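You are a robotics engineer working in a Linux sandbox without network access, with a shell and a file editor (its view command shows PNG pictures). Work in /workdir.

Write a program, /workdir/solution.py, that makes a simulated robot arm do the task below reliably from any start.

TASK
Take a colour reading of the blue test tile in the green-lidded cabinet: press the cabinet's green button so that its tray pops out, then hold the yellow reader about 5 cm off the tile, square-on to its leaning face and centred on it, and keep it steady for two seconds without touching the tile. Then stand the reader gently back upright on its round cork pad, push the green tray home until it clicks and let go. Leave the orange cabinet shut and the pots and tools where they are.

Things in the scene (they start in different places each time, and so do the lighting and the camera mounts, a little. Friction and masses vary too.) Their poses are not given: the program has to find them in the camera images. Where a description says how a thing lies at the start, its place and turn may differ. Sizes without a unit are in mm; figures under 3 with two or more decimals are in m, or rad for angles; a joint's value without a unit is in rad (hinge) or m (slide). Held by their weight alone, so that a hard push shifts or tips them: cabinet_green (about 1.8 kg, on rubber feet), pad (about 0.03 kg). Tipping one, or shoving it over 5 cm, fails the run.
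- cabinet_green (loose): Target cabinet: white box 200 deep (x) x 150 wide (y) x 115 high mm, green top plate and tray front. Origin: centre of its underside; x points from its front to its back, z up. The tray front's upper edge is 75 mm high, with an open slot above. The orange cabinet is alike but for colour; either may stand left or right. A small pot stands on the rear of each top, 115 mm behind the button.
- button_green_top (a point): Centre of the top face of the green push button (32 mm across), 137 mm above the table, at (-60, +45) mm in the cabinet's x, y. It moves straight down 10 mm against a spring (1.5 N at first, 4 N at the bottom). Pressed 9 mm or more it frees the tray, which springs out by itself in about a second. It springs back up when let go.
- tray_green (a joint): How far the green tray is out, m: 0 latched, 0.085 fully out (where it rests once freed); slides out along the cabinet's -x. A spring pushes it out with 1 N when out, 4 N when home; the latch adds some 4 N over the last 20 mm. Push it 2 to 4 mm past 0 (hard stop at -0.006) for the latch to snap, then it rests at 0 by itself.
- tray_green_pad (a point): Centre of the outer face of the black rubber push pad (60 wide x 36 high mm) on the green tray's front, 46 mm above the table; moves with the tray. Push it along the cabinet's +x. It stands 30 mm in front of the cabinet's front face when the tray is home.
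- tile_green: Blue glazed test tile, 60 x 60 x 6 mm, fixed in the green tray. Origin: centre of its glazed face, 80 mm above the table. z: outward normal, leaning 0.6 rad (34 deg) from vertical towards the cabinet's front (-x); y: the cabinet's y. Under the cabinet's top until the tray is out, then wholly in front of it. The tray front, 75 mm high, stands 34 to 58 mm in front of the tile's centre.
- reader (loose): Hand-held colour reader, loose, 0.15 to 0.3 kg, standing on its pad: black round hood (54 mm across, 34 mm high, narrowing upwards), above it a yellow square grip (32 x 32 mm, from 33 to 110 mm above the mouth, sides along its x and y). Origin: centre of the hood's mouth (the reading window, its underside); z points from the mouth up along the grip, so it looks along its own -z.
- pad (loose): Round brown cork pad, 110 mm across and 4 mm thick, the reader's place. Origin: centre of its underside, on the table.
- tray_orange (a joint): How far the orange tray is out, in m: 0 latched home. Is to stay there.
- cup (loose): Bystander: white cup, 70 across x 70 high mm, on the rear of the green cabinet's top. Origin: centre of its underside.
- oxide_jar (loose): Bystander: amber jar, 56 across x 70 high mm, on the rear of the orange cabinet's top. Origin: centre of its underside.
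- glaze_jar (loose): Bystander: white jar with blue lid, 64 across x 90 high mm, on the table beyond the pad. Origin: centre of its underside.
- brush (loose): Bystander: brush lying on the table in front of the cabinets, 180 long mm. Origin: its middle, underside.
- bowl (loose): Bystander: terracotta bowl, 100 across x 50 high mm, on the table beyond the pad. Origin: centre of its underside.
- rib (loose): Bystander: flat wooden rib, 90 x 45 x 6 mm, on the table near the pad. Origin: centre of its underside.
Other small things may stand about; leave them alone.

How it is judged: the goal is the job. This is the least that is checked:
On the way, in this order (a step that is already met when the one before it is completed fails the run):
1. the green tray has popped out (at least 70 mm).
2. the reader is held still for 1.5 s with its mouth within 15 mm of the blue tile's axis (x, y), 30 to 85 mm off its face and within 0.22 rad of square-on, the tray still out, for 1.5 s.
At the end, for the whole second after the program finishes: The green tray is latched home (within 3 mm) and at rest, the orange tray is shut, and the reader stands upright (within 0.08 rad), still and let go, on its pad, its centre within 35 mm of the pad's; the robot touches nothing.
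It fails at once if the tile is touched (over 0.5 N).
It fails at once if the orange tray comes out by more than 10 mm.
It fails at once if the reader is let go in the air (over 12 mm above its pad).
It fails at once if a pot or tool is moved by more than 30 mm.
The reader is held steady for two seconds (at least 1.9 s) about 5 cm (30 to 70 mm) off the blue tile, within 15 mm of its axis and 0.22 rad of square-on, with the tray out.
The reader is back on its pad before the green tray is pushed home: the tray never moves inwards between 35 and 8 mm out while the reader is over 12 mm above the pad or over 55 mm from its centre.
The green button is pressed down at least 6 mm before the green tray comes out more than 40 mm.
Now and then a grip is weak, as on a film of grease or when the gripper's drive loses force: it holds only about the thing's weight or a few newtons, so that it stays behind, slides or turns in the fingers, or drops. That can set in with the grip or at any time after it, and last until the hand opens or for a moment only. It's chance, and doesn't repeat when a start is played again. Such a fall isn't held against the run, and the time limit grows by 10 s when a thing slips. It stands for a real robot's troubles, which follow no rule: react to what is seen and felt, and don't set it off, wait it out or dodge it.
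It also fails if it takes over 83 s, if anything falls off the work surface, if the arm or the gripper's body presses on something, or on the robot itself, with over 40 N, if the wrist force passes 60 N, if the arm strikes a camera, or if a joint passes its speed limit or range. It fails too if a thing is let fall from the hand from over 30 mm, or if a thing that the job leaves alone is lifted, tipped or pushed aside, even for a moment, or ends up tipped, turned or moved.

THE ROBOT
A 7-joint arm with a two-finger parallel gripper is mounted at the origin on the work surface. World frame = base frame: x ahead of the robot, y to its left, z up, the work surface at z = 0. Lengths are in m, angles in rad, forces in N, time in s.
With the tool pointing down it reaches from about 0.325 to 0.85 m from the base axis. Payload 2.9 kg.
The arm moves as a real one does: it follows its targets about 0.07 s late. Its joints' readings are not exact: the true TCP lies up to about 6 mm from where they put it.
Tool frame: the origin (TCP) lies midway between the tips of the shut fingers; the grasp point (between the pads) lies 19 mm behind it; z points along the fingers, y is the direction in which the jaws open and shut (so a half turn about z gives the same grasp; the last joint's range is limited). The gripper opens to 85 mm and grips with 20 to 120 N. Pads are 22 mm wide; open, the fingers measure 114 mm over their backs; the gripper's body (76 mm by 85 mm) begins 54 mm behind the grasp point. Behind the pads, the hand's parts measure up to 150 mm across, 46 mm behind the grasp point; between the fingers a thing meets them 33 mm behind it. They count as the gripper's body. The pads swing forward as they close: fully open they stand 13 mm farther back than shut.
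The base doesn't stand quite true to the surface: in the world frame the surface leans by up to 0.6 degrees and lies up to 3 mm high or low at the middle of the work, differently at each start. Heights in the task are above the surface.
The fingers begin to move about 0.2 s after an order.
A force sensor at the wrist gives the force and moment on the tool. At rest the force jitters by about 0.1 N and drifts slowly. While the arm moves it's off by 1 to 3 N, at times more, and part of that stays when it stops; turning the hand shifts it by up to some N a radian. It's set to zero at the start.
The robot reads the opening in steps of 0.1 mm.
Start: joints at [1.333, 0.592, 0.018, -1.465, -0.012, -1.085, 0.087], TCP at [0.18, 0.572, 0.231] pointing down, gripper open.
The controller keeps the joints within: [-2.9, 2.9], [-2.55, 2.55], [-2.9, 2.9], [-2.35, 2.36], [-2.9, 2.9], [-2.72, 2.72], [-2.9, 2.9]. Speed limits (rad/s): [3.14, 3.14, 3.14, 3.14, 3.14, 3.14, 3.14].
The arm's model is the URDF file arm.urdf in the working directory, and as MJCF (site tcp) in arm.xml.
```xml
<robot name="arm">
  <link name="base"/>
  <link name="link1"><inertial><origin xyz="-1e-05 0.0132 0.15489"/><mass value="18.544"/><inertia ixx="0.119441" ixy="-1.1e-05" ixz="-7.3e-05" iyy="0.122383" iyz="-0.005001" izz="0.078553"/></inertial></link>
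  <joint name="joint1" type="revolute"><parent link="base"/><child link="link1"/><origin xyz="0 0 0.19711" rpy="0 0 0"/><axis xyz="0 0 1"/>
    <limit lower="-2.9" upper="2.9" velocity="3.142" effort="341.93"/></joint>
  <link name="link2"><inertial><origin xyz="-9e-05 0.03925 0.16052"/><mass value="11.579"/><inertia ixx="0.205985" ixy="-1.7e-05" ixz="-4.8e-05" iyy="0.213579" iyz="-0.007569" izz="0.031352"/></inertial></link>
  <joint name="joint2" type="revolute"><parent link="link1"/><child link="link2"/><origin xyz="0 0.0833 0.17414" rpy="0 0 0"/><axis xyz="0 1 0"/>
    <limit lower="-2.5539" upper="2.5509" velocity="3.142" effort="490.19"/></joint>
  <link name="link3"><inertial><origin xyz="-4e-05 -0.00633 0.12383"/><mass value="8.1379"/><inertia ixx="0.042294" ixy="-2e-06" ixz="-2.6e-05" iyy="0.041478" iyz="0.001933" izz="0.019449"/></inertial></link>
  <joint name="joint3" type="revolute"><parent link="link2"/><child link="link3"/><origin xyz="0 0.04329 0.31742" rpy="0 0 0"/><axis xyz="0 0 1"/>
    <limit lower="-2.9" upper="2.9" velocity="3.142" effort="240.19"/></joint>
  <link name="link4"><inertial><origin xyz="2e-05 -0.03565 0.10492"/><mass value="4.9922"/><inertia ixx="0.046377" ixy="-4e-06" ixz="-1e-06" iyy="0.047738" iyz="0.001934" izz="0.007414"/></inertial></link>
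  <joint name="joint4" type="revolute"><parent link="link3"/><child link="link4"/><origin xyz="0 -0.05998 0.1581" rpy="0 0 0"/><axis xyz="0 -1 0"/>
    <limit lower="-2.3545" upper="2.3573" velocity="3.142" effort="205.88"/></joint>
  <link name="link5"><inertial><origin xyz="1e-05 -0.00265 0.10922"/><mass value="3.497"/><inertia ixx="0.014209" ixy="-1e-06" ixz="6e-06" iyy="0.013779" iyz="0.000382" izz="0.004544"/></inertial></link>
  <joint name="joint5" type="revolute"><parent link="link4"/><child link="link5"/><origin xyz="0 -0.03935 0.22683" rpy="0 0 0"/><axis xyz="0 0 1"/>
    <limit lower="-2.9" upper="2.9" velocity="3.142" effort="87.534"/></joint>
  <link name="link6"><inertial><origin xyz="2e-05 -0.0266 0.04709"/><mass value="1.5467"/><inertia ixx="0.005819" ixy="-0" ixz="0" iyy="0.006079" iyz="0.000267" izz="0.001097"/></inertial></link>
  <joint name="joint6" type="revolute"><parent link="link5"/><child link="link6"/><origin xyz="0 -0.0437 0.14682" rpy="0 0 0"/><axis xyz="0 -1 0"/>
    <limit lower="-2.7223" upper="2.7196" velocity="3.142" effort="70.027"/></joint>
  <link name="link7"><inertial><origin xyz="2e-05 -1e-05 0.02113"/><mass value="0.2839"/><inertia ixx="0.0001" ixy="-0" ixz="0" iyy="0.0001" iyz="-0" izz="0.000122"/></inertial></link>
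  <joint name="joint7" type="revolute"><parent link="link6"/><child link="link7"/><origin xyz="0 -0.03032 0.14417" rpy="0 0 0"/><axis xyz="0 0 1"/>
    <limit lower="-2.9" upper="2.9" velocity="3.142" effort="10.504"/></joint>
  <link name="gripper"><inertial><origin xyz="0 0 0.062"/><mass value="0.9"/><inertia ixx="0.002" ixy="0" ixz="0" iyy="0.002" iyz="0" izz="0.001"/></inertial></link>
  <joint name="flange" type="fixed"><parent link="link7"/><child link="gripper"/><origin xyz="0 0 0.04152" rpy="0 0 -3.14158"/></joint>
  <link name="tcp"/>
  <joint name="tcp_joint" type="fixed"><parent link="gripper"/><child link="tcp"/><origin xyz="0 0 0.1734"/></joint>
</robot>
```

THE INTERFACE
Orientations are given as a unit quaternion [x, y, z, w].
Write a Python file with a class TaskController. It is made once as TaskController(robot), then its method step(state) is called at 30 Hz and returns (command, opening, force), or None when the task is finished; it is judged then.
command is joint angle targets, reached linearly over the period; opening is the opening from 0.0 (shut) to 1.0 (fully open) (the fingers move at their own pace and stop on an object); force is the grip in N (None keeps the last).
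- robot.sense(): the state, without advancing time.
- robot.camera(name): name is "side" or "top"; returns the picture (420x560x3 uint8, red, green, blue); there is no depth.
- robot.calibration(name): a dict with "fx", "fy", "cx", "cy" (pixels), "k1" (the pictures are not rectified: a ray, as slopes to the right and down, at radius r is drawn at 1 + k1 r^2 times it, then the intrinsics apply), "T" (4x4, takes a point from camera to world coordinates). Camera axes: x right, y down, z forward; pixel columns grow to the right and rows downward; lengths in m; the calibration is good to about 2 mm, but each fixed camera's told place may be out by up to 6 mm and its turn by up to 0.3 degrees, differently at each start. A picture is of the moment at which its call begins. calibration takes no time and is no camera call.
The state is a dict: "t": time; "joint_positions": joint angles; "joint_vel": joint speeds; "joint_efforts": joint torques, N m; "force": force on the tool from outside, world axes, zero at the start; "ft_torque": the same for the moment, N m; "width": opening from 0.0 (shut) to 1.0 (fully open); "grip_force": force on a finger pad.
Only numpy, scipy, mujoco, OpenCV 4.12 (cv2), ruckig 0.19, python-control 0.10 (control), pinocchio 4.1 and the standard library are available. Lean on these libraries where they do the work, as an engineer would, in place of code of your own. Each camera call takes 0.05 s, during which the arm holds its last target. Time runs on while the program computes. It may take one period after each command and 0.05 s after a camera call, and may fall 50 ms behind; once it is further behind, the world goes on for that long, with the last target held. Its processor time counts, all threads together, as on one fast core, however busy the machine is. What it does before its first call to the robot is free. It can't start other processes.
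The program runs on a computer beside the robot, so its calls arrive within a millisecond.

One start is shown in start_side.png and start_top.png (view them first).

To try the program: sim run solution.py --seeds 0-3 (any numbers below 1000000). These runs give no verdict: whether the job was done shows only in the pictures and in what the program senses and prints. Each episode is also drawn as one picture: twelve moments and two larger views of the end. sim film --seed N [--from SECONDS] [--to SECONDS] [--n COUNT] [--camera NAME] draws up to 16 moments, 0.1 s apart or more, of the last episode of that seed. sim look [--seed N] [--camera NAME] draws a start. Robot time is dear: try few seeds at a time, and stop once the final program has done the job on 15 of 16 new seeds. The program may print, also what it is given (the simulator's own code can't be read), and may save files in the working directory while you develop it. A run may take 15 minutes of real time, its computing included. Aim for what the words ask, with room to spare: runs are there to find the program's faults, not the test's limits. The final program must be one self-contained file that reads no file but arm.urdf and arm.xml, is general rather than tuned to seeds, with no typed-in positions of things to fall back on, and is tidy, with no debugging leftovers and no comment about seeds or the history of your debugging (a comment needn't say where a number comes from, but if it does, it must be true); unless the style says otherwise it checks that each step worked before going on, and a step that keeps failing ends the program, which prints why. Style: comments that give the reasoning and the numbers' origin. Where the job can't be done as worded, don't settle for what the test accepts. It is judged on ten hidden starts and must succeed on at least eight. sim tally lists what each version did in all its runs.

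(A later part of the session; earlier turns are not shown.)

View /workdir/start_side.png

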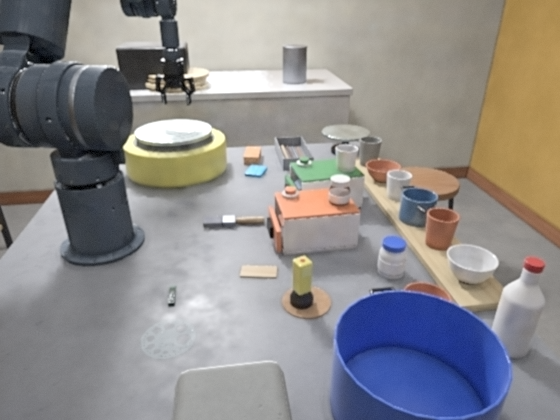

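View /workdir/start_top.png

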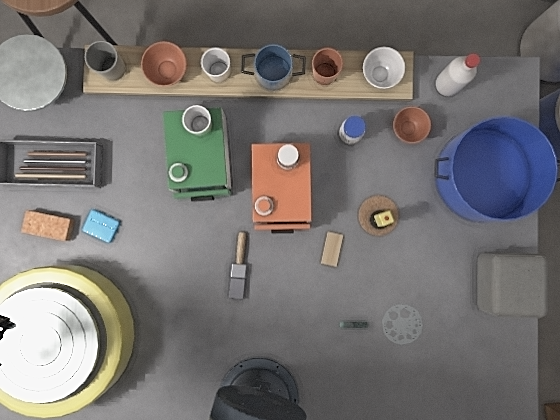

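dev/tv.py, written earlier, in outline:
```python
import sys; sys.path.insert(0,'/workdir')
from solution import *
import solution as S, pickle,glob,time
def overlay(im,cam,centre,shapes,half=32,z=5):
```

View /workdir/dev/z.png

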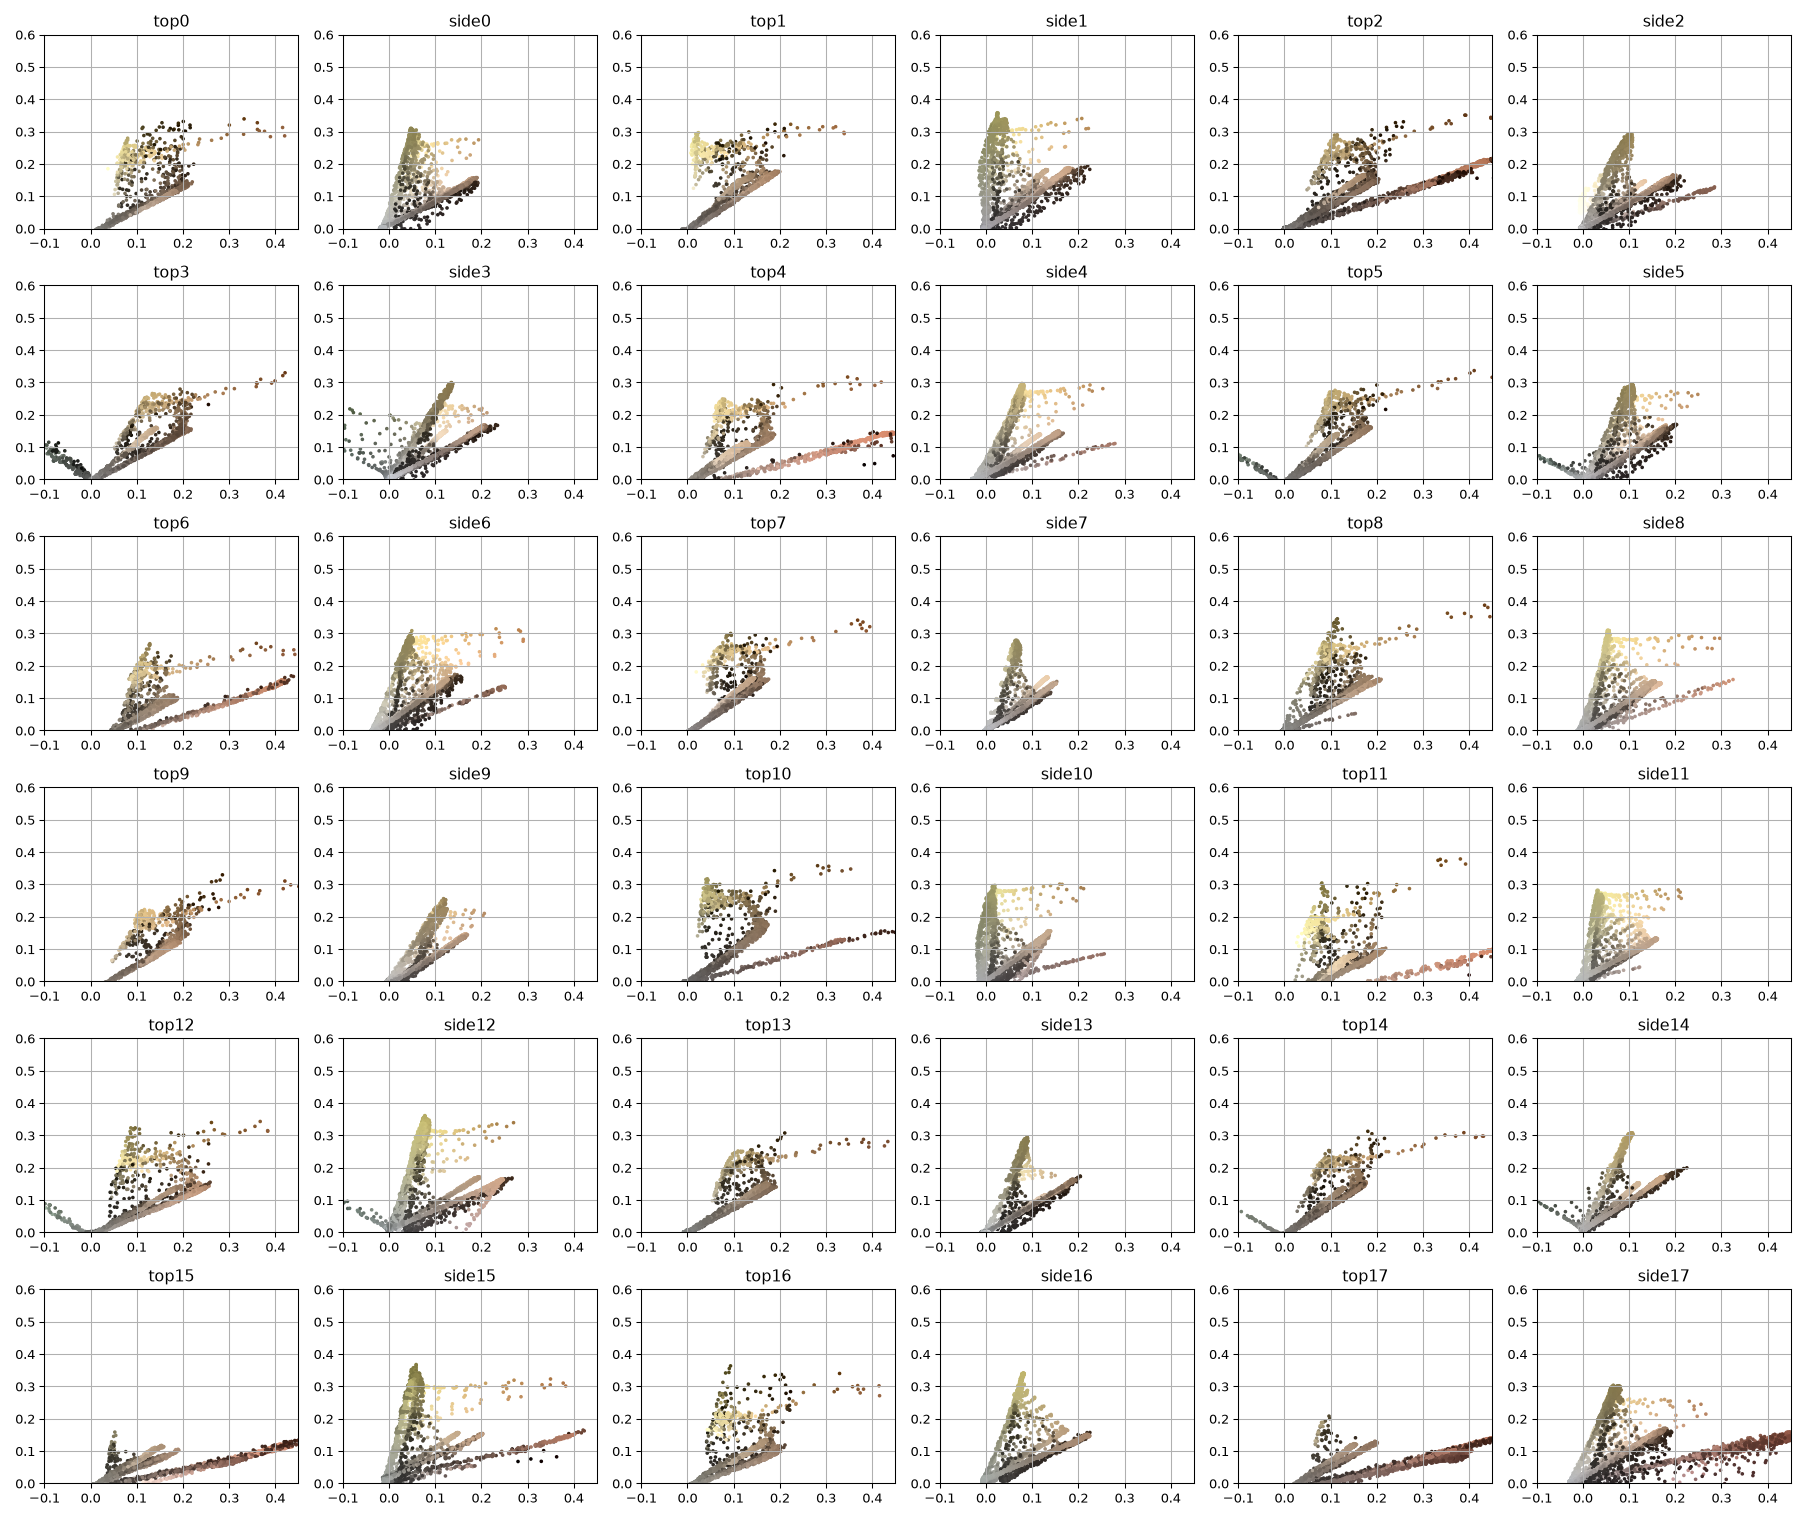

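```bash
cd /workdir; cat > dev/cs.py <<'E'
import sys; sys.path.insert(0,'dev')
from tv import *
d=pickle.load(open(sorted(glob.glob('dev/g_*.pkl'))[2],'rb')); ct=Camera(d['ctop'])
for s in range(36):
    im=cv2.imread(f'dev/looks/top_{s}.png')[...,::-1]; P=Picture(ct,im); sl=np.s_[115:260,90:360]
    g=P._share(P.g-np.maximum(P.r,P.b))[sl]; o=P._share(P.r-P.g)[sl]
    f=lambda v:np.sort(v.ravel())[[-300,-2000,-3300]].round(2)
    red=P.r-P.g; y=P._share(P.g-P.b-np.maximum(.6*red,-1.5*red)); y=(y*(1-P.dark))[195:300,325:420]
    tab=lambda v:np.percentile(v[250:350,150:440],[5,50,90]).round(2)
    print(s,f(g),f(o),np.sort(y.ravel())[[-20,-100,-170,-400,-1000]].round(2),tab(P._share(P.r-P.b)),np.sort(P._share(P.r-P.b)[195:300,325:420].ravel())[[-400,-1000]].round(2), np.sort(P.g[195:300,325:420].ravel())[[10,40]].round(2))
E
python3 dev/cs.py
```

```text
0 [0.21 0.2  0.17] [0.42 0.39 0.34] [0.2  0.16 0.14 0.02 0.01] [-0.02 -0.01 -0.  ] [0.3  0.23] [0.29 0.34]
1 [0.23 0.22 0.16] [0.39 0.38 0.3 ] [0.24 0.2  0.18 0.05 0.03] [-0.03 -0.01 -0.01] [0.3  0.22] [0.31 0.39]
2 [0.21 0.2  0.15] [0.41 0.39 0.31] [0.19 0.14 0.13 0.05 0.02] [-0.02 -0.01 -0.  ] [0.35 0.28] [0.26 0.3 ]
3 [0.24 0.23 0.18] [0.39 0.34 0.28] [0.16 0.13 0.11 0.06 0.02] [-0.01 -0.01 -0.01] [0.31 0.26] [0.28 0.34]
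4 [0.18 0.17 0.13] [0.42 0.4  0.33] [0.17 0.13 0.12 0.02 0.  ] [-0.07 -0.06 -0.05] [0.27 0.17] [0.31 0.37]
5 [0.23 0.22 0.17] [0.46 0.43 0.35] [0.19 0.15 0.14 0.06 0.04] [-0.03 -0.02 -0.01] [0.3  0.23] [0.31 0.35]
6 [0.19 0.18 0.14] [0.39 0.38 0.32] [ 0.14  0.11  0.09  0.01 -0.01] [-0.04 -0.03 -0.  ] [0.24 0.18] [0.47 0.5 ]
7 [0.22 0.19 0.16] [0.36 0.34 0.29] [0.2  0.17 0.14 0.05 0.03] [-0.03 -0.02 -0.01] [0.28 0.19] [0.25 0.3 ]
8 [0.22 0.21 0.18] [0.39 0.37 0.29] [0.2  0.16 0.14 0.05 0.03] [-0.02 -0.01 -0.  ] [0.29 0.21] [0.25 0.31]
9 [0.2  0.2  0.14] [0.39 0.36 0.3 ] [0.13 0.1  0.09 0.02 0.  ] [-0.05 -0.03 -0.02] [0.28 0.21] [0.33 0.36]
10 [0.22 0.21 0.14] [0.42 0.41 0.32] [0.25 0.21 0.19 0.07 0.04] [-0.02 -0.01 -0.  ] [0.3 0.2] [0.33 0.37]
11 [0.17 0.16 0.11] [0.46 0.44 0.36] [ 0.18  0.13  0.11 -0.   -0.03] [-0.06 -0.05 -0.01] [0.26 0.2 ] [0.29 0.33]
12 [0.22 0.21 0.16] [0.38 0.35 0.3 ] [ 0.2   0.15  0.11 -0.   -0.01] [-0.01 -0.01 -0.  ] [0.31 0.1 ] [0.26 0.29]
13 [0.2  0.19 0.14] [0.36 0.34 0.26] [0.16 0.13 0.11 0.04 0.02] [-0.02 -0.01 -0.  ] [0.28 0.24] [0.36 0.4 ]
14 [0.21 0.2  0.16] [0.37 0.34 0.3 ] [0.15 0.13 0.11 0.03 0.02] [-0.03 -0.02 -0.01] [0.28 0.19] [0.26 0.33]
15 [0.17 0.16 0.12] [0.39 0.37 0.31] [ 0.06  0.02  0.02  0.01 -0.01] [-0.02 -0.01  0.  ] [0.24 0.16] [0.4  0.44]
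16 [0.18 0.17 0.13] [0.46 0.44 0.34] [ 0.19  0.14  0.12  0.   -0.01] [-0.02 -0.01  0.02] [0.26 0.2 ] [0.25 0.29]
17 [0.2  0.19 0.15] [0.44 0.43 0.34] [ 0.07  0.02  0.02  0.01 -0.01] [-0.03 -0.02 -0.01] [0.39 0.26] [0.29 0.35]
18 [0.22 0.21 0.16] [0.41 0.39 0.31] [0.21 0.09 0.06 0.06 0.01] [-0.04 -0.03 -0.02] [0.25 0.18] [0.22 0.34]
19 [0.18 0.17 0.13] [0.44 0.41 0.34] [0.13 0.09 0.07 0.02 0.01] [-0.02 -0.01  0.  ] [0.29 0.24] [0.28 0.31]
20 [0.22 0.21 0.16] [0.36 0.35 0.29] [ 0.09  0.05  0.05  0.02 -0.01] [-0.02 -0.01 -0.  ] [0.19 0.05] [0.28 0.37]
21 [0.17 0.15 0.12] [0.36 0.33 0.28] [0.13 0.11 0.1  0.02 0.01] [-0.03 -0.02 -0.01] [0.28 0.19] [0.34 0.36]
22 [0.22 0.21 0.17] [0.32 0.28 0.24] [0.21 0.17 0.15 0.06 0.04] [-0.02 -0.01 -0.  ] [0.32 0.28] [0.28 0.34]
23 [0.2  0.19 0.14] [0.43 0.39 0.32] [0.19 0.15 0.13 0.06 0.04] [-0.02 -0.01 -0.01] [0.28 0.23] [0.26 0.33]
24 [0.24 0.23 0.19] [0.37 0.35 0.3 ] [0.2  0.08 0.08 0.07 0.03] [-0.01 -0.    0.  ] [0.28 0.21] [0.33 0.36]
25 [0.18 0.17 0.12] [0.4  0.38 0.31] [0.14 0.11 0.09 0.02 0.  ] [-0.03 -0.02 -0.01] [0.27 0.23] [0.41 0.45]
26 [0.18 0.17 0.12] [0.38 0.36 0.3 ] [ 0.2   0.16  0.14  0.02 -0.  ] [-0.06 -0.04 -0.04] [0.24 0.17] [0.39 0.42]
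27 [0.21 0.19 0.16] [0.42 0.4  0.33] [0.23 0.2  0.18 0.08 0.06] [-0.02 -0.01 -0.  ] [0.3  0.25] [0.27 0.32]
28 [0.15 0.14 0.11] [0.44 0.41 0.34] [0.12 0.1  0.08 0.02 0.01] [-0.04 -0.03 -0.  ] [0.59 0.33] [0.2 0.3]
29 [0.2  0.18 0.15] [0.42 0.39 0.33] [0.23 0.18 0.13 0.04 0.02] [-0.02 -0.01  0.  ] [0.31 0.19] [0.3  0.35]
30 [0.15 0.13 0.11] [0.43 0.42 0.35] [ 0.2   0.15  0.09  0.01 -0.01] [-0.02 -0.01 -0.01] [0.28 0.2 ] [0.26 0.3 ]
31 [0.2  0.2  0.15] [0.47 0.45 0.37] [0.17 0.14 0.12 0.03 0.01] [-0.02 -0.01  0.01] [0.3  0.21] [0.28 0.34]
32 [0.22 0.21 0.14] [0.32 0.28 0.24] [0.22 0.19 0.17 0.08 0.07] [-0.02 -0.01 -0.  ] [0.28 0.24] [0.27 0.31]
33 [0.22 0.22 0.18] [0.41 0.38 0.31] [0.14 0.05 0.05 0.03 0.01] [-0.02 -0.    0.  ] [0.28 0.22] [0.24 0.36]
34 [0.2  0.18 0.14] [0.36 0.34 0.27] [ 0.05  0.05  0.04  0.03 -0.01] [-0.03 -0.01  0.01] [0.23 0.05] [0.45 0.49]
35 [0.17 0.16 0.12] [0.47 0.46 0.38] [ 0.05 -0.01 -0.02 -0.02 -0.03] [-0.03 -0.02 -0.01] [ 0.24 -0.01] [0.42 0.44]
```

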